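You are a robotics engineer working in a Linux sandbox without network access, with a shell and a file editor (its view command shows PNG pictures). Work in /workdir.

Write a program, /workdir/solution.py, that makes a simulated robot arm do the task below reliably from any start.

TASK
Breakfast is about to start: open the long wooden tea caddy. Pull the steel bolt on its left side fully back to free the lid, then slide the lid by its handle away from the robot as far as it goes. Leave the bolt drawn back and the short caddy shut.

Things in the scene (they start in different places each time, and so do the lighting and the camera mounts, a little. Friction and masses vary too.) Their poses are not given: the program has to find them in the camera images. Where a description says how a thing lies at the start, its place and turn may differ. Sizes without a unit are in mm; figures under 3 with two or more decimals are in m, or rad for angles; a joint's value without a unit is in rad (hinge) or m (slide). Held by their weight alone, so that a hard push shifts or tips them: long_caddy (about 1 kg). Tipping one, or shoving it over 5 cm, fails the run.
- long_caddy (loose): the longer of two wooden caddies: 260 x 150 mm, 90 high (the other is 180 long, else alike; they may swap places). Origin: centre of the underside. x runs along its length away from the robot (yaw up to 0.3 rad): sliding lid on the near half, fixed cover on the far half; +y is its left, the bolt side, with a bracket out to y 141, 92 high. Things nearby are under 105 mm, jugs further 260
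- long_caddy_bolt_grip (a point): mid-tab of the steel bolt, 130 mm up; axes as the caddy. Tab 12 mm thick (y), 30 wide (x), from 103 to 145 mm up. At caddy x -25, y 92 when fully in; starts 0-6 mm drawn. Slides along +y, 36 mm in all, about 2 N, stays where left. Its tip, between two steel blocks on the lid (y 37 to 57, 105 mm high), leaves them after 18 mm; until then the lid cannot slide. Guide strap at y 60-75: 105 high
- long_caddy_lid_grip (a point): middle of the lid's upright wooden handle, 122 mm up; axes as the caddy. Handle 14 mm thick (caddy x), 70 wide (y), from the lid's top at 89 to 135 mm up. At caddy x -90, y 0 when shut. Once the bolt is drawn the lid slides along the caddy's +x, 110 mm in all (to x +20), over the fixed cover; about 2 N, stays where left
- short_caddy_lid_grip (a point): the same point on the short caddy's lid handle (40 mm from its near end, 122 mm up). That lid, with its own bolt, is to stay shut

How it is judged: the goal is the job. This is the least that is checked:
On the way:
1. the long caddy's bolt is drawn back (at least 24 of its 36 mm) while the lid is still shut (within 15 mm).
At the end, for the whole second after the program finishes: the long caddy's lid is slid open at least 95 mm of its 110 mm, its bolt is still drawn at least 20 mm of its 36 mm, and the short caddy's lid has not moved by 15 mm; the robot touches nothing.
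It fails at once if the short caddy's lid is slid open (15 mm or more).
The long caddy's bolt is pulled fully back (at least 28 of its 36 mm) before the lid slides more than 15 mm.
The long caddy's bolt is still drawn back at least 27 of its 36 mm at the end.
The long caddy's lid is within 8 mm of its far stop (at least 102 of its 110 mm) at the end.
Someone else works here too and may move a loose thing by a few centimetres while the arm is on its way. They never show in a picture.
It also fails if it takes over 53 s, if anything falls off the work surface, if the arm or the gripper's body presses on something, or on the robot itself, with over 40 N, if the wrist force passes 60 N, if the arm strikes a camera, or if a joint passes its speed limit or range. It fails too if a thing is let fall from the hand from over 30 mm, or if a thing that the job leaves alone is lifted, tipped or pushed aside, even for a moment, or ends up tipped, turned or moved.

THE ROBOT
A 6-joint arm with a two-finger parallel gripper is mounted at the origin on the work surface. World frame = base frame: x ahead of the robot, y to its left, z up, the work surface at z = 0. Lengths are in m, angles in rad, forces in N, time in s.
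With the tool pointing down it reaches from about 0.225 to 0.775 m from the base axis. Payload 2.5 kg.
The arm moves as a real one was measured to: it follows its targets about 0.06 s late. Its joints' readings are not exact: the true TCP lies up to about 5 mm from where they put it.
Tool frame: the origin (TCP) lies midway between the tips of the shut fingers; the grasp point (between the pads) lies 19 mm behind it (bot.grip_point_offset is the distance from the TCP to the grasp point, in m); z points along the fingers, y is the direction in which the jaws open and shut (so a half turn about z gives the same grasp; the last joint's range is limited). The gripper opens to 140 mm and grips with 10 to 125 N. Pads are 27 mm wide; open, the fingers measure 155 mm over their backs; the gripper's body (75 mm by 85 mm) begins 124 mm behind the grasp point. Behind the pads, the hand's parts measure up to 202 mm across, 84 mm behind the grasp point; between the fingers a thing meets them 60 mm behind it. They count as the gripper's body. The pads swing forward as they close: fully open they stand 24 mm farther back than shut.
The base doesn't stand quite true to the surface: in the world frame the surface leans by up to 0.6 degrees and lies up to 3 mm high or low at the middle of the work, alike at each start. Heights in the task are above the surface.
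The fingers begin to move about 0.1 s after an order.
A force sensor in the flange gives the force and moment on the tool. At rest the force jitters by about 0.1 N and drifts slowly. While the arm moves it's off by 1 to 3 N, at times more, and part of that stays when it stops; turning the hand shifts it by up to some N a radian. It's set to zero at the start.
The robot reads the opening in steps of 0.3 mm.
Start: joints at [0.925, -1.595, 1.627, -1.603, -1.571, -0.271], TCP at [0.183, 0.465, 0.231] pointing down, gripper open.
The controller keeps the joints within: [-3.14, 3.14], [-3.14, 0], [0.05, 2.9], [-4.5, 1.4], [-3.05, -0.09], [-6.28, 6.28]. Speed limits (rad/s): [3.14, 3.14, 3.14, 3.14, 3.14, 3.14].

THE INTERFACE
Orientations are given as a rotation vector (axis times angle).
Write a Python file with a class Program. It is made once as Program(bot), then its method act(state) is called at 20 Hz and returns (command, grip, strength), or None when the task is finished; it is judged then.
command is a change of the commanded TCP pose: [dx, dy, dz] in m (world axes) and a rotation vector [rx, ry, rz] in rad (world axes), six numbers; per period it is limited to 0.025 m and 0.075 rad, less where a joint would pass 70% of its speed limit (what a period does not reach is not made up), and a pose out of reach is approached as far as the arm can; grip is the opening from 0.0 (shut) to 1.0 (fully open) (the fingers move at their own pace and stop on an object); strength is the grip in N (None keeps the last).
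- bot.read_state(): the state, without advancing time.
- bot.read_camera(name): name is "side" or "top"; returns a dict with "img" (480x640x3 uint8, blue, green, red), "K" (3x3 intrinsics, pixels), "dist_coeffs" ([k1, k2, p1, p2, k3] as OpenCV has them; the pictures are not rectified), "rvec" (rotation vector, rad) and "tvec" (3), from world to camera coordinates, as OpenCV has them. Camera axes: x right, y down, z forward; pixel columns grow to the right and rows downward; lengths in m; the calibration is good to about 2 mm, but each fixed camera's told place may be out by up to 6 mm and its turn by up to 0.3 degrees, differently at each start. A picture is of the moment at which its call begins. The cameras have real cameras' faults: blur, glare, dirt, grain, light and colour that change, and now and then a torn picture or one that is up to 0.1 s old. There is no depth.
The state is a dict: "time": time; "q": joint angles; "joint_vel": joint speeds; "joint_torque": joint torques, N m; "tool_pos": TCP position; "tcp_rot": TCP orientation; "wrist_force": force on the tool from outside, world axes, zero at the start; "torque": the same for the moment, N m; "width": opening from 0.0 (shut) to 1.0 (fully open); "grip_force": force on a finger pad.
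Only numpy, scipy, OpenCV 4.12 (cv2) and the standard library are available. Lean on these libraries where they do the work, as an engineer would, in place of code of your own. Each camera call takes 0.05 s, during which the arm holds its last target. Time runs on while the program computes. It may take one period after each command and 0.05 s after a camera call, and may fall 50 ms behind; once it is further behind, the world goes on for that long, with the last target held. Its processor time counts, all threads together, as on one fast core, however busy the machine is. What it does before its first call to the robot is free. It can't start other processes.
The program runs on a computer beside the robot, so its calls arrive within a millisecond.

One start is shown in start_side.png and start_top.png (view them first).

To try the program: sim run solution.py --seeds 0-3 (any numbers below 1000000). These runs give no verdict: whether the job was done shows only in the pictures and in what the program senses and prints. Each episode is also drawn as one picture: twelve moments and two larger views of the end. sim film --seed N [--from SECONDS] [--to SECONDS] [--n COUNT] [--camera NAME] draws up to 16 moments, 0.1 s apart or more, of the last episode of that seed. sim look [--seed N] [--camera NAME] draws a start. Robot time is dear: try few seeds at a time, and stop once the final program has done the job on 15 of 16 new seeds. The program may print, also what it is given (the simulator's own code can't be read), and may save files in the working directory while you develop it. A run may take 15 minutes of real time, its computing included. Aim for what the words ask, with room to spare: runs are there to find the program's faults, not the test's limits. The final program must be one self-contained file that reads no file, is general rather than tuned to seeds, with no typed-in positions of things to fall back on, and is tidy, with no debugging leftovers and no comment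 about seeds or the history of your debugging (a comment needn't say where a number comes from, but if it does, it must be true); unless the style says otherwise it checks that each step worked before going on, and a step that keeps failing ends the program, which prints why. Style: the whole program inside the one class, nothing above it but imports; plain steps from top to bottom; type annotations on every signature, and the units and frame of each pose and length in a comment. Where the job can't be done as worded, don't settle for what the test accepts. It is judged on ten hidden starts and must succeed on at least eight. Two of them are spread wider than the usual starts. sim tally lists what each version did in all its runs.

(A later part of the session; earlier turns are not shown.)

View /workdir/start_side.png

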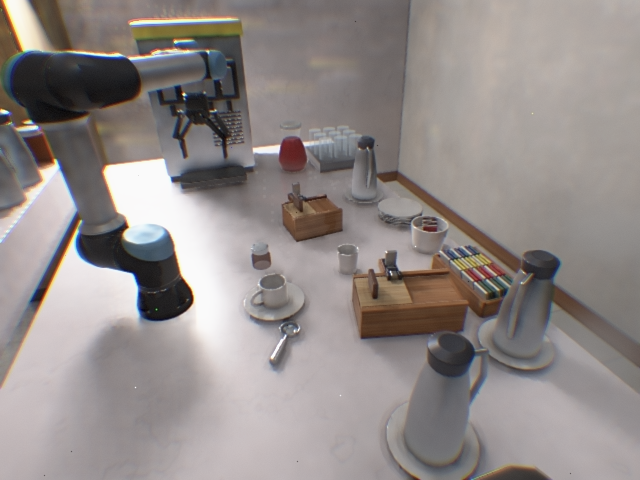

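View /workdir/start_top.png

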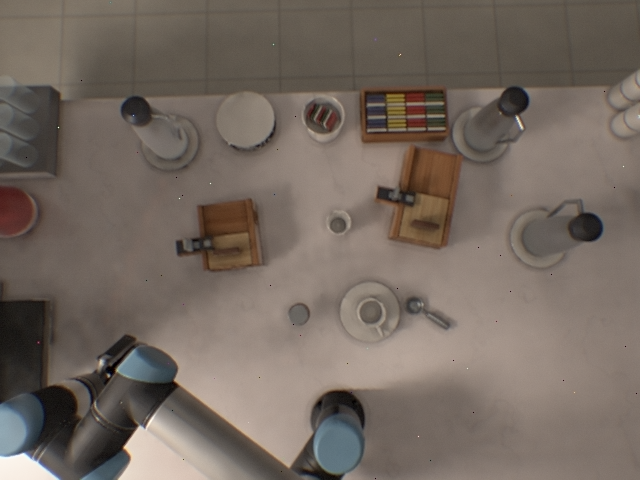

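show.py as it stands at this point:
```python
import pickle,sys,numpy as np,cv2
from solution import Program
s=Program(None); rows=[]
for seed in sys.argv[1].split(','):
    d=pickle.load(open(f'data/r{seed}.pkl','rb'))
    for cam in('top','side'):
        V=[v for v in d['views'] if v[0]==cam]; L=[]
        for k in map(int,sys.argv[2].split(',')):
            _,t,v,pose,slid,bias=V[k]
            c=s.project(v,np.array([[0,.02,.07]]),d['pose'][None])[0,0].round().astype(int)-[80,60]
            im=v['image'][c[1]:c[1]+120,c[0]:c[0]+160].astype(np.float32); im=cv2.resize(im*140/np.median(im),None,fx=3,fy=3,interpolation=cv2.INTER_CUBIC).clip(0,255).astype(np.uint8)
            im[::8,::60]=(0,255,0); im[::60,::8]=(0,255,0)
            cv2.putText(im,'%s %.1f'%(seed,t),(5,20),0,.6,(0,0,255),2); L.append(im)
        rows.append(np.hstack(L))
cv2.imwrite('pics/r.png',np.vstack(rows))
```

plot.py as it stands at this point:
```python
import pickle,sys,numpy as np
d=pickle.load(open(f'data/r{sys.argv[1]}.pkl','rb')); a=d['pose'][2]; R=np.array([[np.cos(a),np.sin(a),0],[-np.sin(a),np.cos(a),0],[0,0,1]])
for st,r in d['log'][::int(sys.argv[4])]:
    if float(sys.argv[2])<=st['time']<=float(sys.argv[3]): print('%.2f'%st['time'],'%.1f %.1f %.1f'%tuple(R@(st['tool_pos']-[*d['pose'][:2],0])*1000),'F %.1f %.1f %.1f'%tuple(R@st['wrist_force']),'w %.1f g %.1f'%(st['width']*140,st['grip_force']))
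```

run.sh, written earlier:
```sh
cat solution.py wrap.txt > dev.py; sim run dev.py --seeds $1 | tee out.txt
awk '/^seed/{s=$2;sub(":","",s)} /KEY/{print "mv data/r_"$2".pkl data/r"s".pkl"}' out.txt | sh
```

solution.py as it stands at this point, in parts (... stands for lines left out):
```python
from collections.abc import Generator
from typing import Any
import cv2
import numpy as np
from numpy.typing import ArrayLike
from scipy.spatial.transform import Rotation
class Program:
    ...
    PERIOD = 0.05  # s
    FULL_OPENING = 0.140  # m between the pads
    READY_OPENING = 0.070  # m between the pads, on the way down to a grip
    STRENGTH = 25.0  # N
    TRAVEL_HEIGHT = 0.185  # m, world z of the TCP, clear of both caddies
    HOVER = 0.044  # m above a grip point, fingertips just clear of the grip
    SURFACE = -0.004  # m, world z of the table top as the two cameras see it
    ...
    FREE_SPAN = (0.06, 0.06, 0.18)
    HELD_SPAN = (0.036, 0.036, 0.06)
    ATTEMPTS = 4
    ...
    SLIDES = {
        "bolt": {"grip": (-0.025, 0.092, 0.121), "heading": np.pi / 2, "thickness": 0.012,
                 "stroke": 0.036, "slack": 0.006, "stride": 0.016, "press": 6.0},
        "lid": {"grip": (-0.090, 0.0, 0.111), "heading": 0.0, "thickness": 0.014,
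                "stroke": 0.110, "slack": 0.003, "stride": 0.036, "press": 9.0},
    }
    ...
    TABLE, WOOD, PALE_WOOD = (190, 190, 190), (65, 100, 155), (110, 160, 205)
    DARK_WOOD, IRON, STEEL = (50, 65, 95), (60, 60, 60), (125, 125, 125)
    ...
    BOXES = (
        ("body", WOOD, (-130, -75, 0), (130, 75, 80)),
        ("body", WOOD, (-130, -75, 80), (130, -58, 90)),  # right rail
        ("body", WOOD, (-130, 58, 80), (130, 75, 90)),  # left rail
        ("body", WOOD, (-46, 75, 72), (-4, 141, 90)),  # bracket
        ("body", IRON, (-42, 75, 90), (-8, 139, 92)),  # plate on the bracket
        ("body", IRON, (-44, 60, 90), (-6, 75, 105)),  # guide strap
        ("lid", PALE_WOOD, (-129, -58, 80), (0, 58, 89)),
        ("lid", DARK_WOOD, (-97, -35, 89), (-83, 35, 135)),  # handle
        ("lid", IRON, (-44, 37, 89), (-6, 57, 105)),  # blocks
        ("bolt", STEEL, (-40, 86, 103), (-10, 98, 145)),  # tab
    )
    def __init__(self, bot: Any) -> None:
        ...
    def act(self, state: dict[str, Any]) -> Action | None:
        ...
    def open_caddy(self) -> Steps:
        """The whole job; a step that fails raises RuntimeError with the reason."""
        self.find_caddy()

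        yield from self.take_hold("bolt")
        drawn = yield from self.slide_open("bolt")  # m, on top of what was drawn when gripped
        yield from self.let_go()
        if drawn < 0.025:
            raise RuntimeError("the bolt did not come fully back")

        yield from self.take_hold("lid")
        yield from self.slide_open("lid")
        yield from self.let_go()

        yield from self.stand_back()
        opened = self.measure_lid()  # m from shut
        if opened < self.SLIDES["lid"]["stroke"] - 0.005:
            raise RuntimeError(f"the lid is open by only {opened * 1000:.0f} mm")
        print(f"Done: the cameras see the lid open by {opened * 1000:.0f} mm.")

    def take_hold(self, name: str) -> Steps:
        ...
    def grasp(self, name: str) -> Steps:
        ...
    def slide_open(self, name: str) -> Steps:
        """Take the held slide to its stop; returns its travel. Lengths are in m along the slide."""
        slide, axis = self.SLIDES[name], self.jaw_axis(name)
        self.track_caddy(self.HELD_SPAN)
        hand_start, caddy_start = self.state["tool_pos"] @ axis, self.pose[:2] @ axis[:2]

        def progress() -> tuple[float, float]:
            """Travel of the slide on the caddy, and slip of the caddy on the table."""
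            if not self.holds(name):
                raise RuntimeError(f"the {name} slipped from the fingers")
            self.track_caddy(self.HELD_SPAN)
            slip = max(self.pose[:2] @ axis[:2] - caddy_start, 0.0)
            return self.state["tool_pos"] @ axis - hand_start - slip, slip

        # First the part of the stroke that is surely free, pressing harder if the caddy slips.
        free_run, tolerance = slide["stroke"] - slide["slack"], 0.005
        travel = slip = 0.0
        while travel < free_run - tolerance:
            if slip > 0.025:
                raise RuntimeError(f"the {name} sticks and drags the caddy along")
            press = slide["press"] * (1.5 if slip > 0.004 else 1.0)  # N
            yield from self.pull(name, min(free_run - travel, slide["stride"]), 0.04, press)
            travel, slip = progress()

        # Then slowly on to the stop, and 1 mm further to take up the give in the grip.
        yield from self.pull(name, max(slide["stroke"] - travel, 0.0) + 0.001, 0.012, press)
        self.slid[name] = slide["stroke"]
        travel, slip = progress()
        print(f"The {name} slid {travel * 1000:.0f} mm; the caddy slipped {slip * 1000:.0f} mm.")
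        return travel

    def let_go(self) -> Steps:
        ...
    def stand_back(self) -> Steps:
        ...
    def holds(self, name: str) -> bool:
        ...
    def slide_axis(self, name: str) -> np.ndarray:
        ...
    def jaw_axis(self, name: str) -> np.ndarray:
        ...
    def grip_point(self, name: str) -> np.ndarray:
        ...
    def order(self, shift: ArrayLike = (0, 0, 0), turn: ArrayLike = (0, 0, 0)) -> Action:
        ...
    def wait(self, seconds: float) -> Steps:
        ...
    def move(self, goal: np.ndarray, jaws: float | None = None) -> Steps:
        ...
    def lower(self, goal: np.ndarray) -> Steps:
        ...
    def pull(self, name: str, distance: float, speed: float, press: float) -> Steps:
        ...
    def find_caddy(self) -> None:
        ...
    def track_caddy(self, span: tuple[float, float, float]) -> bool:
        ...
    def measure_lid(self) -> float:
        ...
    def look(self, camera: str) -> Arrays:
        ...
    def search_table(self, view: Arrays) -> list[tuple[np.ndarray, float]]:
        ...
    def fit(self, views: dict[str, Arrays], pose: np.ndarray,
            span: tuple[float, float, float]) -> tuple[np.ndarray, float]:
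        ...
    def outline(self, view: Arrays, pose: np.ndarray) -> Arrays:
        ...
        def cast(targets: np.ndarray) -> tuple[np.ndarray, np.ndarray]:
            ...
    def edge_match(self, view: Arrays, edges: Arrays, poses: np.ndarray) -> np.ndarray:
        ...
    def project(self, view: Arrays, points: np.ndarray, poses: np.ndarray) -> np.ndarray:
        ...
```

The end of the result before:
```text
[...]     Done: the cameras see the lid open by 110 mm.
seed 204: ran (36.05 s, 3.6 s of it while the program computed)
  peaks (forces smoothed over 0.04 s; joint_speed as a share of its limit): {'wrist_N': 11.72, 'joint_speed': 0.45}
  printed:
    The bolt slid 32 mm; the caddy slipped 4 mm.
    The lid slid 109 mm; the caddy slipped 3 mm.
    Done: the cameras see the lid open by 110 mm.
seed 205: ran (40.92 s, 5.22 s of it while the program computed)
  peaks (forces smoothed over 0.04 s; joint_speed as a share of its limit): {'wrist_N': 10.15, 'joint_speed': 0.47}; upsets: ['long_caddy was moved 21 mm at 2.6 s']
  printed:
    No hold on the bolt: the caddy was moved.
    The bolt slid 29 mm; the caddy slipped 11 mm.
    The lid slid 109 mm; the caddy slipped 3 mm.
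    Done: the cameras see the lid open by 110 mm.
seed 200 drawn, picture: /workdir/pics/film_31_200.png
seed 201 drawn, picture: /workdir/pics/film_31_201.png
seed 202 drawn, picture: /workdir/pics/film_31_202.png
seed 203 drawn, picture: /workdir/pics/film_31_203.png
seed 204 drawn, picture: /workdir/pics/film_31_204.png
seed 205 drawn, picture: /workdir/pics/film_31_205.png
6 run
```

```bash
cd /workdir; sh run.sh 201,203; python3 show.py 201,203 0,-10,-9,-1; cat > p2.py <<'E'
import pickle,sys,numpy as np
d=pickle.load(open(f'data/r{sys.argv[1]}.pkl','rb'))
t=[st['time'] for st,r in d['log'] if st['grip_force']>0][0]; print(t-.15,t+6)
E
python3 plot.py 201 $(python3 p2.py 201) 1; echo;python3 plot.py 203 $(python3 p2.py 203) 1
```

View /workdir/pics/r.png

```text
seed 201: ran (36.33 s, 4.03 s of it while the program computed)
  peaks (forces smoothed over 0.04 s; joint_speed as a share of its limit): {'wrist_N': 10.91, 'joint_speed': 0.47}
  printed:
    KEY 0.37588
    The bolt slid 27 mm; the caddy slipped 12 mm.
    The lid slid 109 mm; the caddy slipped 3 mm.
    Done: the cameras see the lid open by 110 mm.
    END 34.3417
seed 203: ran (44.08 s, 5.88 s of it while the program computed)
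  peaks (forces smoothed over 0.04 s; joint_speed as a share of its limit): {'wrist_N': 12.85, 'joint_speed': 0.46}; upsets: ['long_caddy was moved 23 mm at 4.6 s']
  printed:
    KEY 0.39469
    No hold on the bolt: the caddy was moved.
    The bolt slid 27 mm; the caddy slipped 13 mm.
    The lid slid 110 mm; the caddy slipped 0 mm.
    Done: the cameras see the lid open by 110 mm.
    END 42.0667
seed 201 drawn, picture: /workdir/pics/film_33_201.png
seed 203 drawn, picture: /workdir/pics/film_33_203.png
2 run
8.57 -25.8 86.9 117.0 F 1.8 -0.6 1.0 w 29.6 g 0.0
8.62 -25.8 86.9 117.0 F 1.9 -0.3 0.9 w 27.9 g 0.0
8.68 -25.8 86.9 117.0 F 1.9 -0.2 1.2 w 26.6 g 0.0
8.72 -25.8 86.7 117.1 F 1.2 -2.0 2.2 w 25.2 g 0.7
8.78 -25.7 86.6 117.1 F 1.6 -1.8 2.2 w 23.6 g 0.7
8.82 -25.7 86.3 117.1 F 1.4 -1.0 1.9 w 22.2 g 0.3
8.88 -25.8 85.7 117.1 F 0.8 0.1 1.1 w 25.2 g 0.0
8.93 -25.8 84.5 117.0 F 1.7 -0.7 0.6 w 25.2 g 0.0
8.97 -25.8 83.1 117.0 F 2.0 -0.6 0.7 w 25.2 g 0.0
9.03 -25.8 81.8 117.0 F 2.4 -0.3 0.5 w 25.2 g 0.0
9.07 -25.8 80.8 117.1 F 2.1 -0.1 0.3 w 25.2 g 0.0
9.12 -25.8 80.3 117.1 F 2.4 -0.3 -0.5 w 25.2 g 0.0
9.18 -25.8 80.2 117.1 F 2.1 -0.1 -0.0 w 25.2 g 0.0
9.22 -25.8 80.3 117.1 F 2.0 -0.1 -0.5 w 25.2 g 0.0
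9.28 -25.8 80.3 117.1 F 2.0 -0.1 -0.0 w 25.2 g 0.0
9.32 -25.8 80.3 117.0 F 2.2 -0.1 0.0 w 25.2 g 0.0
9.38 -25.8 80.3 117.0 F 2.1 -0.2 -0.0 w 25.2 g 0.0
9.43 -25.8 80.3 117.0 F 2.1 -0.2 -0.2 w 21.4 g 0.0
9.47 -25.8 80.3 117.0 F 2.2 -0.1 -0.1 w 17.3 g 0.0
9.53 -25.8 80.4 117.1 F 2.1 1.6 0.2 w 13.4 g 0.8
9.57 -25.7 80.4 117.2 F 3.0 1.1 0.9 w 11.0 g 25.2
9.62 -25.7 80.4 117.2 F 2.8 0.5 1.1 w 11.0 g 25.2
9.68 -25.7 80.4 117.2 F 2.7 0.7 0.9 w 11.0 g 25.2
9.72 -25.7 80.4 117.2 F 3.0 0.5 0.8 w 11.0 g 25.2
9.78 -25.7 80.4 117.2 F 2.9 0.3 1.3 w 11.0 g 25.2
9.82 -25.7 80.4 117.2 F 2.9 0.6 1.2 w 11.0 g 25.2
9.88 -25.7 80.4 117.2 F 2.9 0.7 1.1 w 11.0 g 25.2
10.33 -25.7 80.4 117.2 F 2.7 0.6 1.6 w 11.0 g 25.3
10.38 -25.7 80.4 117.1 F 2.0 0.7 2.9 w 11.0 g 25.4
10.43 -25.7 80.4 117.1 F 1.8 0.2 4.1 w 11.0 g 25.5
10.48 -25.7 80.4 117.1 F 1.7 0.2 4.6 w 11.0 g 25.6
10.53 -25.7 80.4 117.1 F 1.7 0.4 5.3 w 11.0 g 25.6
10.58 -25.7 80.7 117.0 F 1.7 -2.4 5.2 w 11.0 g 25.6
10.63 -25.6 81.9 117.0 F 1.5 -1.8 5.9 w 11.0 g 25.7
10.68 -25.5 83.9 117.0 F 0.8 -2.4 6.9 w 11.0 g 25.7
10.73 -25.5 85.9 117.1 F 0.8 -1.5 7.1 w 11.0 g 25.8
10.78 -25.5 87.9 117.1 F 1.1 -2.2 6.7 w 11.0 g 25.8
10.83 -25.5 89.9 117.1 F 1.0 -2.3 7.1 w 11.0 g 25.8
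10.88 -25.5 91.9 117.1 F 0.5 -2.7 6.8 w 11.0 g 25.8
10.93 -25.5 94.0 117.1 F 0.3 -1.5 7.5 w 11.0 g 25.9
10.98 -25.4 95.7 117.1 F -0.1 -1.6 7.6 w 11.0 g 25.9
11.03 -25.4 96.3 117.1 F 0.4 -2.2 7.8 w 11.0 g 25.9
11.08 -25.4 96.3 117.1 F 0.4 -2.4 7.3 w 11.0 g 25.8
11.53 -25.4 96.3 117.2 F 0.8 -1.8 6.9 w 11.0 g 25.8
11.57 -25.4 96.3 117.2 F 0.6 -1.8 7.0 w 11.0 g 25.8
11.62 -25.4 96.3 117.2 F 1.1 -2.0 6.9 w 11.0 g 25.8
11.68 -25.4 96.3 117.2 F 0.8 -2.1 7.5 w 11.0 g 25.8
11.72 -25.4 96.3 117.2 F 0.7 -2.1 7.3 w 11.0 g 25.8
11.78 -25.4 96.5 117.2 F 0.9 -3.1 7.4 w 11.0 g 25.8
11.82 -25.4 97.7 117.2 F 0.4 -2.2 7.4 w 11.0 g 25.8
11.88 -25.4 99.5 117.2 F 0.5 -1.6 7.8 w 11.0 g 25.8
11.93 -25.4 101.3 117.2 F 0.4 -2.6 7.2 w 11.0 g 25.9
11.97 -25.4 103.0 117.2 F -0.0 -2.3 7.8 w 11.0 g 25.9
12.03 -25.4 104.8 117.2 F 0.6 -1.0 7.6 w 11.0 g 25.9
12.07 -25.4 106.6 117.2 F 1.3 -1.4 7.2 w 11.0 g 25.9
12.12 -25.4 108.4 117.2 F 1.4 -1.2 7.3 w 11.0 g 25.9
12.18 -25.4 109.9 117.2 F 1.4 -0.8 7.6 w 11.0 g 25.9
12.22 -25.3 110.4 117.3 F 2.0 -1.3 7.9 w 11.0 g 25.9
12.28 -25.3 110.4 117.3 F 2.2 -1.6 7.7 w 11.0 g 25.9
12.72 -25.3 110.4 117.3 F 2.2 -1.4 7.3 w 11.0 g 25.8
12.77 -25.3 110.4 117.3 F 1.9 -1.7 7.3 w 11.0 g 25.8
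12.82 -25.3 110.4 117.3 F 1.8 -1.6 7.2 w 11.0 g 25.8
12.87 -25.3 110.4 117.3 F 1.9 -1.7 7.1 w 11.0 g 25.8
12.92 -25.3 110.4 117.3 F 2.0 -1.5 6.8 w 11.0 g 25.8
12.97 -25.3 110.5 117.3 F 2.2 -2.1 7.3 w 11.0 g 25.8
13.02 -25.3 110.8 117.2 F 2.6 -2.9 6.3 w 11.0 g 25.7
13.07 -25.3 111.3 117.2 F 2.7 -3.1 7.0 w 11.0 g 25.7
13.12 -25.3 111.9 117.2 F 3.1 -2.9 6.6 w 11.0 g 25.8
13.17 -25.2 112.5 117.2 F 2.4 -3.2 6.5 w 11.0 g 25.8
13.22 -25.2 113.1 117.2 F 3.0 -3.2 5.7 w 11.0 g 25.8
13.27 -25.2 113.7 117.2 F 2.6 -3.4 6.7 w 11.0 g 25.8
13.32 -25.2 114.3 117.2 F 2.1 -3.6 6.6 w 11.0 g 25.8
13.37 -25.2 114.9 117.2 F 2.0 -3.2 7.5 w 11.0 g 25.8
13.42 -25.2 115.5 117.2 F 2.0 -3.0 7.2 w 11.0 g 25.8
13.47 -25.2 116.1 117.2 F 2.1 -3.3 7.9 w 11.0 g 25.8
13.52 -25.2 116.7 117.2 F 1.8 -3.2 7.7 w 11.0 g 25.8
13.57 -25.2 117.3 117.2 F 2.0 -2.7 7.8 w 11.0 g 25.8
13.62 -25.2 117.9 117.2 F 1.3 -3.8 7.5 w 11.0 g 25.8
13.67 -25.2 118.5 117.2 F 1.6 -3.6 7.9 w 11.0 g 25.8
13.72 -25.2 119.0 117.2 F 1.5 -3.5 7.6 w 11.0 g 25.8
13.77 -25.2 119.2 117.3 F 1.6 -3.3 7.3 w 11.0 g 25.8
13.82 -25.2 119.2 117.3 F 1.6 -3.4 7.5 w 11.0 g 25.8
14.27 -25.2 119.2 117.3 F 1.9 -4.0 7.3 w 11.0 g 25.8
14.32 -25.2 119.2 117.3 F 1.8 -3.6 7.7 w 11.0 g 25.8
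14.37 -25.5 119.3 117.0 F 1.9 -1.3 0.9 w 20.8 g 0.0
14.42 -25.6 119.4 116.7 F 1.8 -0.9 1.1 w 33.4 g 0.0
14.47 -25.6 119.4 116.7 F 1.8 -0.9 0.9 w 45.8 g 0.0
14.52 -25.6 119.4 116.7 F 2.0 -1.1 1.2 w 58.4 g 0.0
14.57 -25.6 119.4 116.6 F 1.8 -0.6 1.2 w 69.0 g 0.0
14.62 -25.6 119.4 116.6 F 1.9 -0.7 0.8 w 69.9 g 0.0
14.67 -25.8 119.4 117.0 F 1.7 -0.5 -1.2 w 69.9 g 0.0
14.72 -26.1 119.2 120.0 F 1.3 -0.0 -2.6 w 69.9 g 0.0

15.88 -26.6 84.4 117.1 F -1.6 2.6 -0.1 w 29.6 g 0.0
15.93 -26.6 84.4 117.1 F -1.4 2.5 -0.1 w 27.9 g 0.0
15.97 -26.6 84.4 117.0 F -1.3 2.7 -0.3 w 26.6 g 0.0
16.02 -26.6 84.3 117.1 F -1.8 1.3 0.9 w 25.2 g 0.8
16.07 -26.5 84.2 117.1 F -2.0 1.9 1.1 w 23.6 g 0.7
16.12 -26.5 83.9 117.1 F -1.1 3.0 0.8 w 22.2 g 0.2
16.18 -26.6 83.2 117.1 F -1.4 3.8 -0.9 w 25.2 g 0.0
16.23 -26.6 82.0 117.1 F -1.3 3.7 -0.5 w 25.2 g 0.0
16.27 -26.6 80.6 117.0 F -1.8 4.0 0.1 w 25.2 g 0.0
16.32 -26.5 79.3 117.0 F -1.0 3.6 0.1 w 25.2 g 0.0
16.38 -26.5 78.3 117.1 F -1.2 3.4 0.1 w 25.2 g 0.0
16.43 -26.5 77.9 117.1 F -1.1 3.7 0.2 w 25.2 g 0.0
16.48 -26.5 77.8 117.1 F -0.6 4.2 0.3 w 25.2 g 0.0
16.52 -26.5 77.8 117.1 F -1.0 4.0 0.3 w 25.2 g 0.0
16.57 -26.5 77.8 117.1 F -0.7 4.1 0.1 w 25.2 g 0.0
16.62 -26.5 77.8 117.1 F -0.8 4.1 0.6 w 25.2 g 0.0
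16.68 -26.5 77.8 117.1 F -0.7 4.5 0.3 w 25.2 g 0.0
16.73 -26.5 77.8 117.1 F -0.8 4.0 0.2 w 21.4 g 0.0
16.77 -26.5 77.8 117.0 F -0.8 3.9 0.1 w 17.3 g 0.0
16.82 -26.5 77.9 117.1 F -0.4 5.3 0.2 w 13.4 g 0.7
16.88 -26.4 78.0 117.2 F 0.1 4.5 0.6 w 11.0 g 25.0
16.93 -26.4 77.9 117.2 F -0.0 4.5 1.3 w 11.0 g 25.1
16.98 -26.4 77.9 117.2 F -0.0 4.5 1.0 w 11.0 g 25.1
17.02 -26.4 77.9 117.2 F 0.0 4.5 1.6 w 11.0 g 25.1
17.07 -26.4 77.9 117.2 F -0.3 4.6 1.4 w 11.0 g 25.1
17.12 -26.4 77.9 117.2 F 0.0 4.5 1.3 w 11.0 g 25.1
17.18 -26.4 77.9 117.2 F -0.3 4.7 1.2 w 11.0 g 25.1
17.67 -26.4 77.9 117.2 F -0.1 4.6 1.7 w 11.0 g 25.1
17.72 -26.4 78.0 117.1 F -0.4 4.5 2.7 w 11.0 g 25.3
17.77 -26.4 78.0 117.1 F -0.7 4.2 3.5 w 11.0 g 25.3
17.82 -26.4 78.0 117.1 F -1.3 3.8 4.0 w 11.0 g 25.4
17.87 -26.4 78.0 117.1 F -1.4 3.6 4.1 w 11.0 g 25.4
17.92 -26.4 78.2 117.1 F -1.7 0.6 4.7 w 11.0 g 25.5
17.97 -26.4 79.5 117.1 F -1.5 1.5 5.0 w 11.0 g 25.5
18.02 -26.4 81.4 117.1 F -1.8 1.8 5.2 w 11.0 g 25.6
18.07 -26.4 83.5 117.1 F -2.1 2.2 6.4 w 11.0 g 25.6
18.12 -26.4 85.5 117.1 F -1.7 1.6 5.9 w 11.0 g 25.6
18.17 -26.4 87.5 117.1 F -2.9 2.6 5.3 w 11.0 g 25.7
18.22 -26.4 89.5 117.1 F -3.0 1.0 4.8 w 11.0 g 25.7
18.27 -26.4 91.5 117.1 F -2.8 0.5 5.3 w 11.0 g 25.7
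18.32 -26.5 93.3 117.1 F -3.6 2.4 5.9 w 11.0 g 25.7
18.37 -26.4 93.8 117.1 F -2.9 1.1 6.4 w 11.0 g 25.8
18.42 -26.4 93.9 117.1 F -2.6 1.6 6.1 w 11.0 g 25.7
18.96 -26.4 93.9 117.2 F -2.4 2.0 6.2 w 11.0 g 25.7
19.01 -26.4 93.9 117.2 F -2.7 2.2 6.1 w 11.0 g 25.7
19.06 -26.4 93.9 117.2 F -2.6 2.2 5.8 w 11.0 g 25.7
19.11 -26.4 93.9 117.2 F -2.5 2.2 5.7 w 11.0 g 25.7
19.16 -26.4 93.9 117.2 F -2.7 1.9 6.0 w 11.0 g 25.7
19.21 -26.4 94.1 117.2 F -2.9 0.6 5.9 w 11.0 g 25.7
19.26 -26.5 95.3 117.2 F -3.8 1.0 6.3 w 11.0 g 25.7
19.31 -26.5 97.0 117.2 F -2.6 0.4 6.2 w 11.0 g 25.8
19.36 -26.5 98.8 117.2 F -2.6 0.9 6.4 w 11.0 g 25.8
19.41 -26.5 100.6 117.2 F -3.1 1.1 6.5 w 11.0 g 25.8
19.46 -26.5 102.4 117.2 F -3.3 0.9 6.9 w 11.0 g 25.8
19.51 -26.6 104.1 117.2 F -2.6 0.8 6.2 w 11.0 g 25.8
19.56 -26.6 105.9 117.2 F -2.4 1.0 5.8 w 11.0 g 25.8
19.61 -26.6 107.4 117.3 F -2.0 2.4 6.9 w 11.0 g 25.8
19.66 -26.6 107.9 117.3 F -2.5 1.3 7.1 w 11.0 g 25.8
19.71 -26.6 108.0 117.3 F -3.2 1.3 6.8 w 11.0 g 25.8
20.28 -26.6 107.9 117.3 F -2.7 1.4 6.5 w 11.0 g 25.7
20.33 -26.6 107.9 117.3 F -2.9 1.6 6.2 w 11.0 g 25.7
20.38 -26.6 107.9 117.3 F -2.6 1.5 5.9 w 11.0 g 25.7
20.43 -26.6 107.9 117.3 F -2.7 1.1 5.9 w 11.0 g 25.7
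20.48 -26.6 107.9 117.3 F -2.6 1.4 5.9 w 11.0 g 25.7
20.53 -26.6 108.0 117.3 F -3.2 0.7 6.2 w 11.0 g 25.7
20.58 -26.6 108.4 117.3 F -2.8 1.2 5.8 w 11.0 g 25.7
20.63 -26.6 108.8 117.3 F -1.4 -0.4 5.2 w 11.0 g 25.6
20.68 -26.5 109.3 117.2 F -1.1 -1.0 4.5 w 11.0 g 25.5
20.73 -26.5 109.8 117.1 F -0.5 -0.8 4.0 w 11.0 g 25.6
20.78 -26.4 110.3 117.1 F -0.8 -0.4 4.7 w 11.0 g 25.6
20.83 -26.4 110.9 117.1 F -1.2 -1.1 5.0 w 11.0 g 25.6
20.88 -26.4 111.5 117.1 F -1.6 -1.2 5.3 w 11.0 g 25.6
20.93 -26.4 112.1 117.1 F -1.1 -0.7 5.5 w 11.0 g 25.6
20.98 -26.4 112.6 117.1 F -1.8 -0.0 5.4 w 11.0 g 25.6
21.03 -26.4 113.2 117.1 F -1.3 -0.0 5.0 w 11.0 g 25.6
21.08 -26.4 113.8 117.1 F -0.7 -1.1 5.7 w 11.0 g 25.6
21.13 -26.4 114.4 117.1 F -0.9 -1.5 5.6 w 11.0 g 25.6
21.18 -26.4 114.9 117.1 F -1.3 -1.3 5.6 w 11.0 g 25.6
21.23 -26.4 115.5 117.1 F -0.9 -0.7 5.9 w 11.0 g 25.6
21.28 -26.4 116.1 117.1 F -1.1 -1.5 5.5 w 11.0 g 25.7
21.33 -26.4 116.7 117.1 F -1.4 -1.3 6.3 w 11.0 g 25.7
21.38 -26.4 117.3 117.1 F -1.2 -1.3 6.0 w 11.0 g 25.7
21.43 -26.4 117.8 117.1 F -2.0 -0.8 6.1 w 11.0 g 25.7
21.48 -26.4 117.9 117.1 F -1.4 -0.6 5.9 w 11.0 g 25.7
21.53 -26.4 117.9 117.1 F -1.7 -0.5 6.1 w 11.0 g 25.7
```

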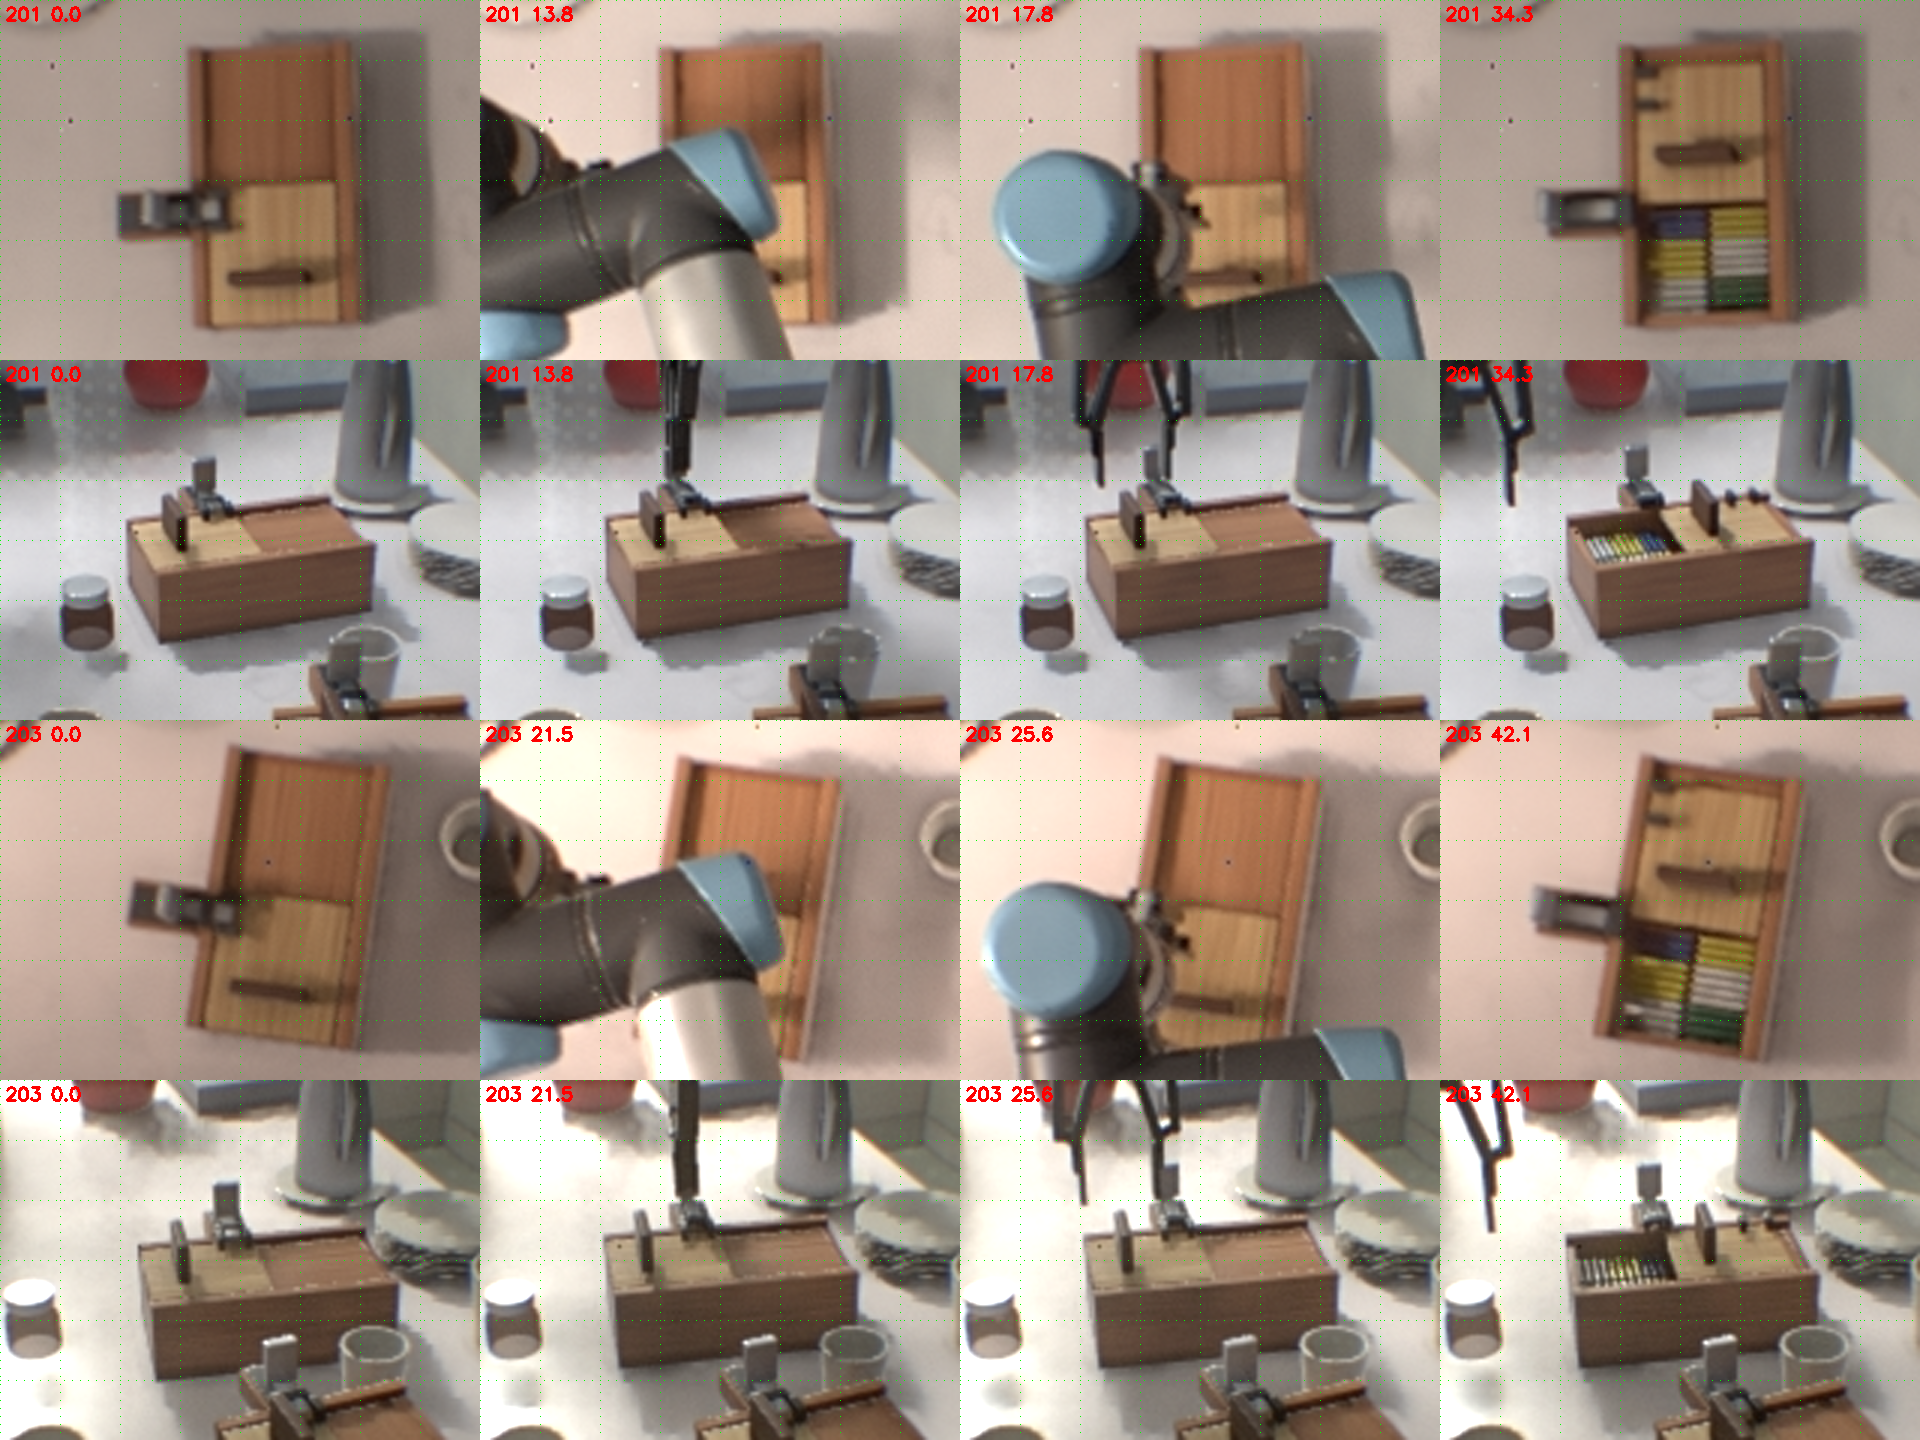

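```bash
cd /workdir; python3 - <<'E'
s=open('solution.py').read()
def rep(a,b):
    global s
    assert a in s,a
    s=s.replace(a,b)
rep('''        yield from self.pull(name, max(slide["stroke"] - travel, 0.0) + 0.001, 0.012, press)
''','''        # The first 3 mm of slip may be camera error: making them up would only drag the caddy.
        rest = max(slide["stroke"] - travel - min(slip, 0.003), 0.0)
        yield from self.pull(name, rest + 0.001, 0.012, press)
''')
rep('slide["slack"], 0.005','slide["slack"], 0.007')
rep('drawn < 0.025:','drawn < 0.023:  # the stroke, less the slack and room for camera error')
open('solution.py','w').write(s)
E
sim run solution.py --seeds 300-307 | tee f1.txt
```

```text
seed 300: ran (42.73 s, 6.48 s of it while the program computed)
  peaks (forces smoothed over 0.04 s; joint_speed as a share of its limit): {'wrist_N': 11.26, 'joint_speed': 0.5}; upsets: ['long_caddy was moved 15 mm at 3.4 s']
  printed:
    No hold on the bolt: the caddy was moved.
    The bolt slid 32 mm; the caddy slipped 5 mm.
    The lid slid 110 mm; the caddy slipped 1 mm.
    Done: the cameras see the lid open by 110 mm.
seed 301: ran (43.04 s, 6.04 s of it while the program computed)
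  peaks (forces smoothed over 0.04 s; joint_speed as a share of its limit): {'wrist_N': 11.74, 'joint_speed': 0.47}; upsets: ['long_caddy was moved 23 mm at 3.2 s']
  printed:
    No hold on the bolt: the caddy was moved.
    The bolt slid 32 mm; the caddy slipped 4 mm.
    The lid slid 110 mm; the caddy slipped 1 mm.
    Done: the cameras see the lid open by 110 mm.
seed 302: ran (41.07 s, 4.72 s of it while the program computed)
  peaks (forces smoothed over 0.04 s; joint_speed as a share of its limit): {'wrist_N': 9.86, 'joint_speed': 0.49}; upsets: ['long_caddy was moved 35 mm at 3.4 s']
  printed:
    No hold on the bolt: the caddy was moved.
    The bolt slid 30 mm; the caddy slipped 6 mm.
    The lid slid 109 mm; the caddy slipped 1 mm.
    Done: the cameras see the lid open by 110 mm.
seed 303: ran (39.0 s, 4.8 s of it while the program computed)
  peaks (forces smoothed over 0.04 s; joint_speed as a share of its limit): {'wrist_N': 10.67, 'joint_speed': 0.49}
  printed:
    The bolt slid 34 mm; the caddy slipped 3 mm.
    The lid slid 109 mm; the caddy slipped 1 mm.
    Done: the cameras see the lid open by 110 mm.
seed 304: ran (36.11 s, 3.91 s of it while the program computed)
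  peaks (forces smoothed over 0.04 s; joint_speed as a share of its limit): {'wrist_N': 11.32, 'joint_speed': 0.46}
  printed:
    The bolt slid 36 mm; the caddy slipped 1 mm.
    The lid slid 109 mm; the caddy slipped 2 mm.
    Done: the cameras see the lid open by 111 mm.
seed 305: ran (41.47 s, 5.42 s of it while the program computed)
  peaks (forces smoothed over 0.04 s; joint_speed as a share of its limit): {'wrist_N': 12.08, 'joint_speed': 0.48}; upsets: ['long_caddy was moved 32 mm at 2.6 s']
  printed:
    No hold on the bolt: the caddy was moved.
    The bolt slid 32 mm; the caddy slipped 5 mm.
    The lid slid 110 mm; the caddy slipped 0 mm.
    Done: the cameras see the lid open by 110 mm.
seed 306: ran (41.24 s, 4.49 s of it while the program computed)
  peaks (forces smoothed over 0.04 s; joint_speed as a share of its limit): {'wrist_N': 10.98, 'joint_speed': 0.47}; upsets: ['long_caddy was moved 31 mm at 2.8 s']
  printed:
    No hold on the bolt: the caddy was moved.
    The bolt slid 32 mm; the caddy slipped 5 mm.
    The lid slid 111 mm; the caddy slipped 0 mm.
    Done: the cameras see the lid open by 110 mm.
seed 307: ran (35.5 s, 3.65 s of it while the program computed)
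  peaks (forces smoothed over 0.04 s; joint_speed as a share of its limit): {'wrist_N': 12.69, 'joint_speed': 0.47}
  printed:
    The bolt slid 37 mm; the caddy slipped 0 mm.
    The lid slid 107 mm; the caddy slipped 3 mm.
    Done: the cameras see the lid open by 110 mm.
seed 300 drawn, picture: /workdir/pics/film_41_300.png
seed 301 drawn, picture: /workdir/pics/film_41_301.png
seed 302 drawn, picture: /workdir/pics/film_41_302.png
seed 303 drawn, picture: /workdir/pics/film_41_303.png
seed 304 drawn, picture: /workdir/pics/film_41_304.png
seed 305 drawn, picture: /workdir/pics/film_41_305.png
seed 306 drawn, picture: /workdir/pics/film_41_306.png
seed 307 drawn, picture: /workdir/pics/film_41_307.png
8 run
```

```bash
cd /workdir; sim run solution.py --seeds 308-315 | grep -v drawn,; sim tally | tail -3; python3 - <<'E'
import cv2,glob,numpy as np
L=[]
for k in range(300,316):
    im=cv2.imread(glob.glob(f'pics/film_*_{k}.png')[0])[675+85:675+275,120:470].astype(np.float32)
    im=cv2.resize(im*150/np.median(im),None,fx=1.5,fy=1.5,interpolation=cv2.INTER_CUBIC).clip(0,255).astype(np.uint8)
    cv2.putText(im,str(k),(5,275),0,.6,(0,0,255),2); L.append(im)
cv2.imwrite('pics/r.png',np.vstack([np.hstack(L[4*k:4*k+4]) for k in range(4)]))
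E
```

View /workdir/pics/r.png

```text
seed 308: ran (42.79 s, 6.09 s of it while the program computed)
  peaks (forces smoothed over 0.04 s; joint_speed as a share of its limit): {'wrist_N': 10.78, 'joint_speed': 0.48}; upsets: ['long_caddy was moved 21 mm at 3.3 s']
  printed:
    No hold on the bolt: the caddy was moved.
    The bolt slid 33 mm; the caddy slipped 4 mm.
    The lid slid 110 mm; the caddy slipped 1 mm.
    Done: the cameras see the lid open by 111 mm.
seed 309: ran (35.57 s, 3.72 s of it while the program computed)
  peaks (forces smoothed over 0.04 s; joint_speed as a share of its limit): {'wrist_N': 10.5, 'joint_speed': 0.46}
  printed:
    The bolt slid 32 mm; the caddy slipped 5 mm.
    The lid slid 107 mm; the caddy slipped 4 mm.
    Done: the cameras see the lid open by 110 mm.
seed 310: ran (35.39 s, 3.29 s of it while the program computed)
  peaks (forces smoothed over 0.04 s; joint_speed as a share of its limit): {'wrist_N': 11.03, 'joint_speed': 0.49}
  printed:
    The bolt slid 34 mm; the caddy slipped 3 mm.
    The lid slid 110 mm; the caddy slipped 1 mm.
    Done: the cameras see the lid open by 110 mm.
seed 311: ran (34.47 s, 2.92 s of it while the program computed)
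  peaks (forces smoothed over 0.04 s; joint_speed as a share of its limit): {'wrist_N': 13.37, 'joint_speed': 0.47}
  printed:
    The bolt slid 34 mm; the caddy slipped 3 mm.
    The lid slid 108 mm; the caddy slipped 2 mm.
    Done: the cameras see the lid open by 110 mm.
seed 312: ran (41.1 s, 5.25 s of it while the program computed)
  peaks (forces smoothed over 0.04 s; joint_speed as a share of its limit): {'wrist_N': 11.67, 'joint_speed': 0.46}; upsets: ['long_caddy was moved 31 mm at 3.1 s']
  printed:
    No hold on the bolt: the caddy was moved.
    The bolt slid 31 mm; the caddy slipped 6 mm.
    The lid slid 108 mm; the caddy slipped 3 mm.
    Done: the cameras see the lid open by 110 mm.
seed 313: ran (40.71 s, 6.01 s of it while the program computed)
  peaks (forces smoothed over 0.04 s; joint_speed as a share of its limit): {'wrist_N': 10.89, 'joint_speed': 0.47}; upsets: ['long_caddy was moved 16 mm at 1.6 s']
  printed:
    No hold on the bolt: the caddy was moved.
    The bolt slid 30 mm; the caddy slipped 7 mm.
    The lid slid 110 mm; the caddy slipped 1 mm.
    Done: the cameras see the lid open by 110 mm.
seed 314: ran (40.5 s, 4.5 s of it while the program computed)
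  peaks (forces smoothed over 0.04 s; joint_speed as a share of its limit): {'wrist_N': 11.23, 'joint_speed': 0.5}; upsets: ['long_caddy was moved 18 mm at 2.8 s']
  printed:
    No hold on the bolt: the caddy was moved.
    The bolt slid 32 mm; the caddy slipped 5 mm.
    The lid slid 109 mm; the caddy slipped 1 mm.
    Done: the cameras see the lid open by 111 mm.
seed 315: ran (36.46 s, 4.41 s of it while the program computed)
  peaks (forces smoothed over 0.04 s; joint_speed as a share of its limit): {'wrist_N': 9.91, 'joint_speed': 0.46}
  printed:
    The bolt slid 35 mm; the caddy slipped 2 mm.
    The lid slid 108 mm; the caddy slipped 3 mm.
    Done: the cameras see the lid open by 110 mm.
8 run
version 9, solution.py: 6 runs, on seeds 200-205; peak wrist force 12 N, highest fall 0 mm, largest shift of a thing to be left alone 0 mm
version 10, dev.py: 2 runs, on seeds 201,203; peak wrist force 13 N, highest fall 0 mm, largest shift of a thing to be left alone 0 mm
version 11, solution.py as it stands: 16 runs, on seeds 300-315; peak wrist force 13 N, highest fall 0 mm, largest shift of a thing to be left alone 0 mm
```

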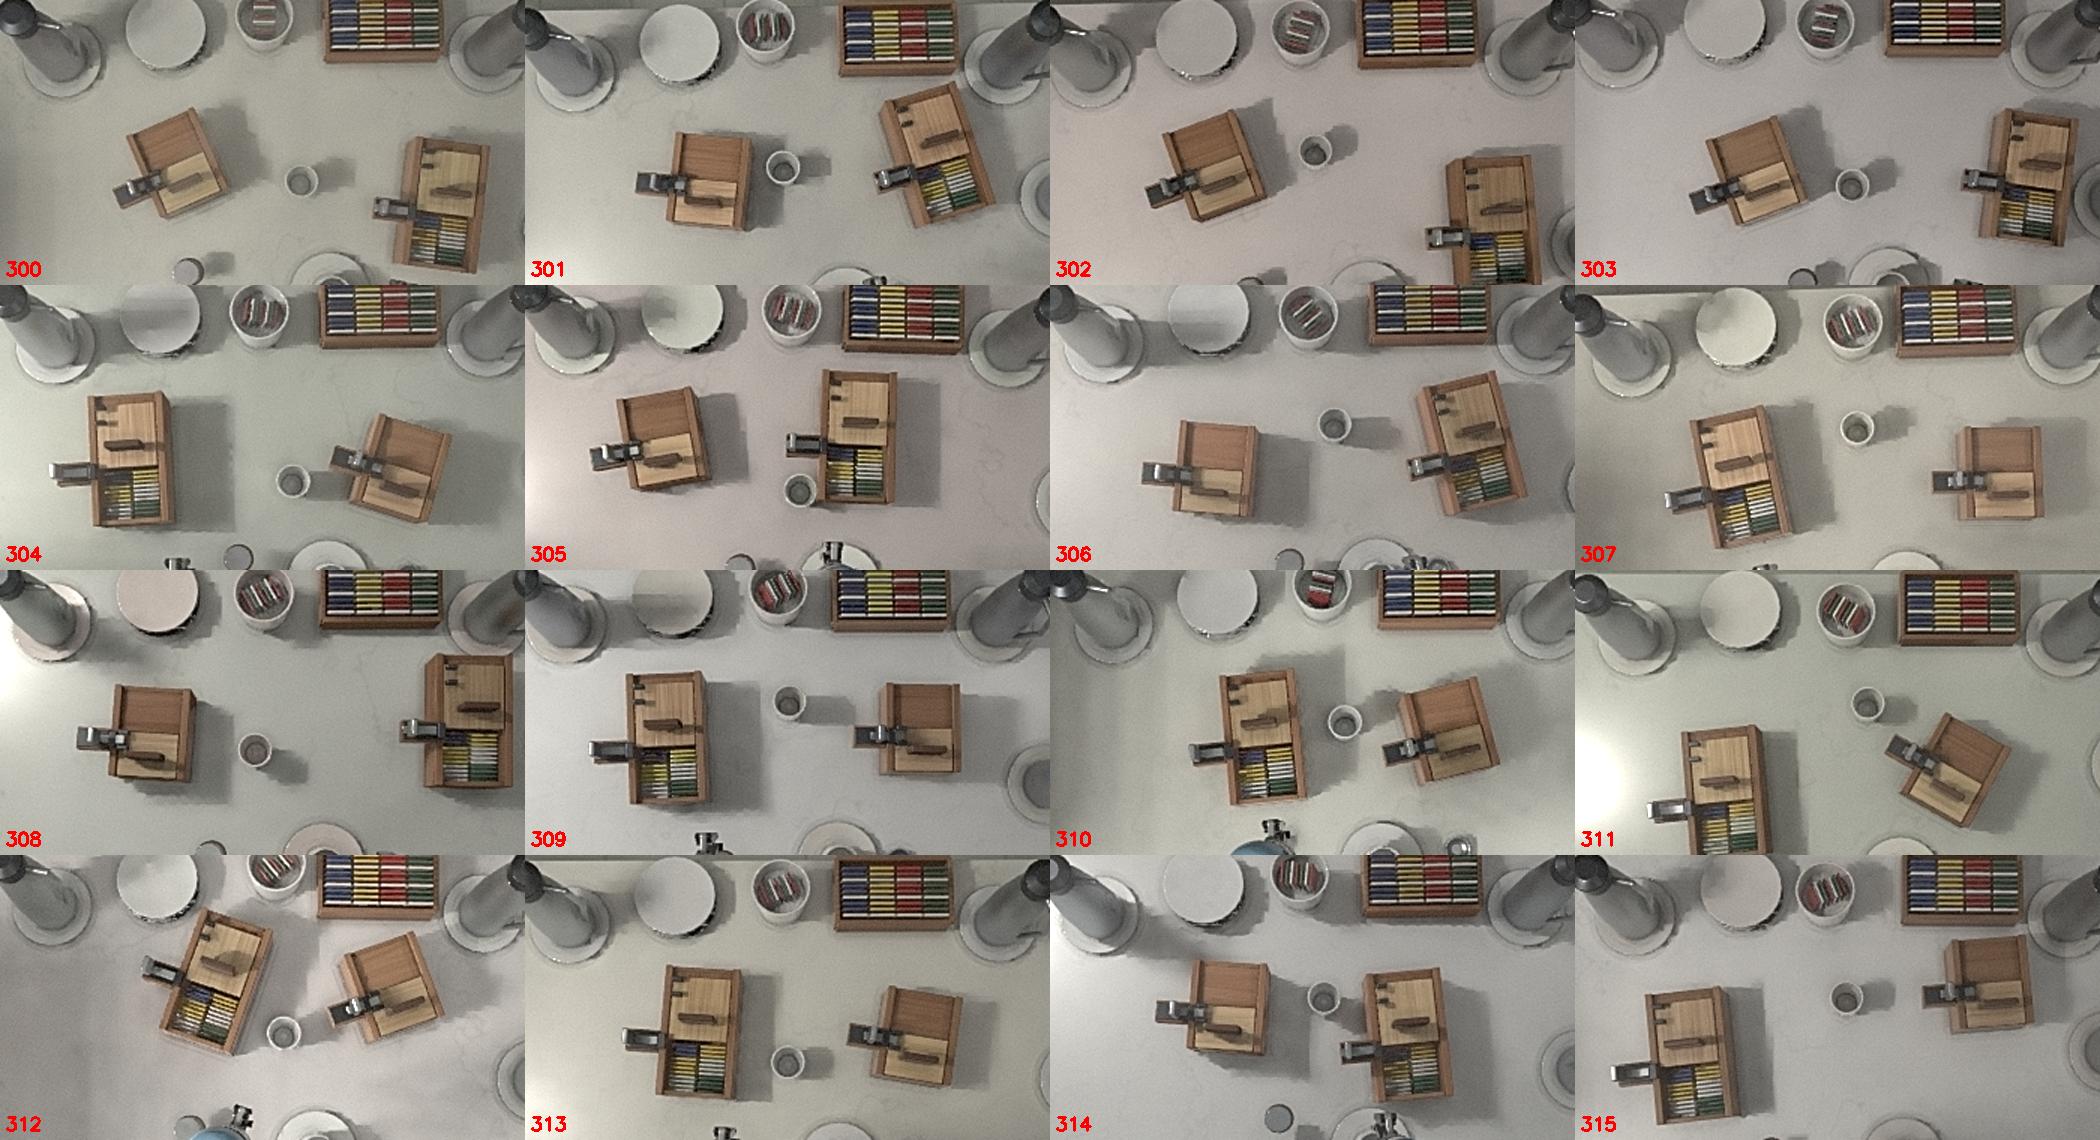

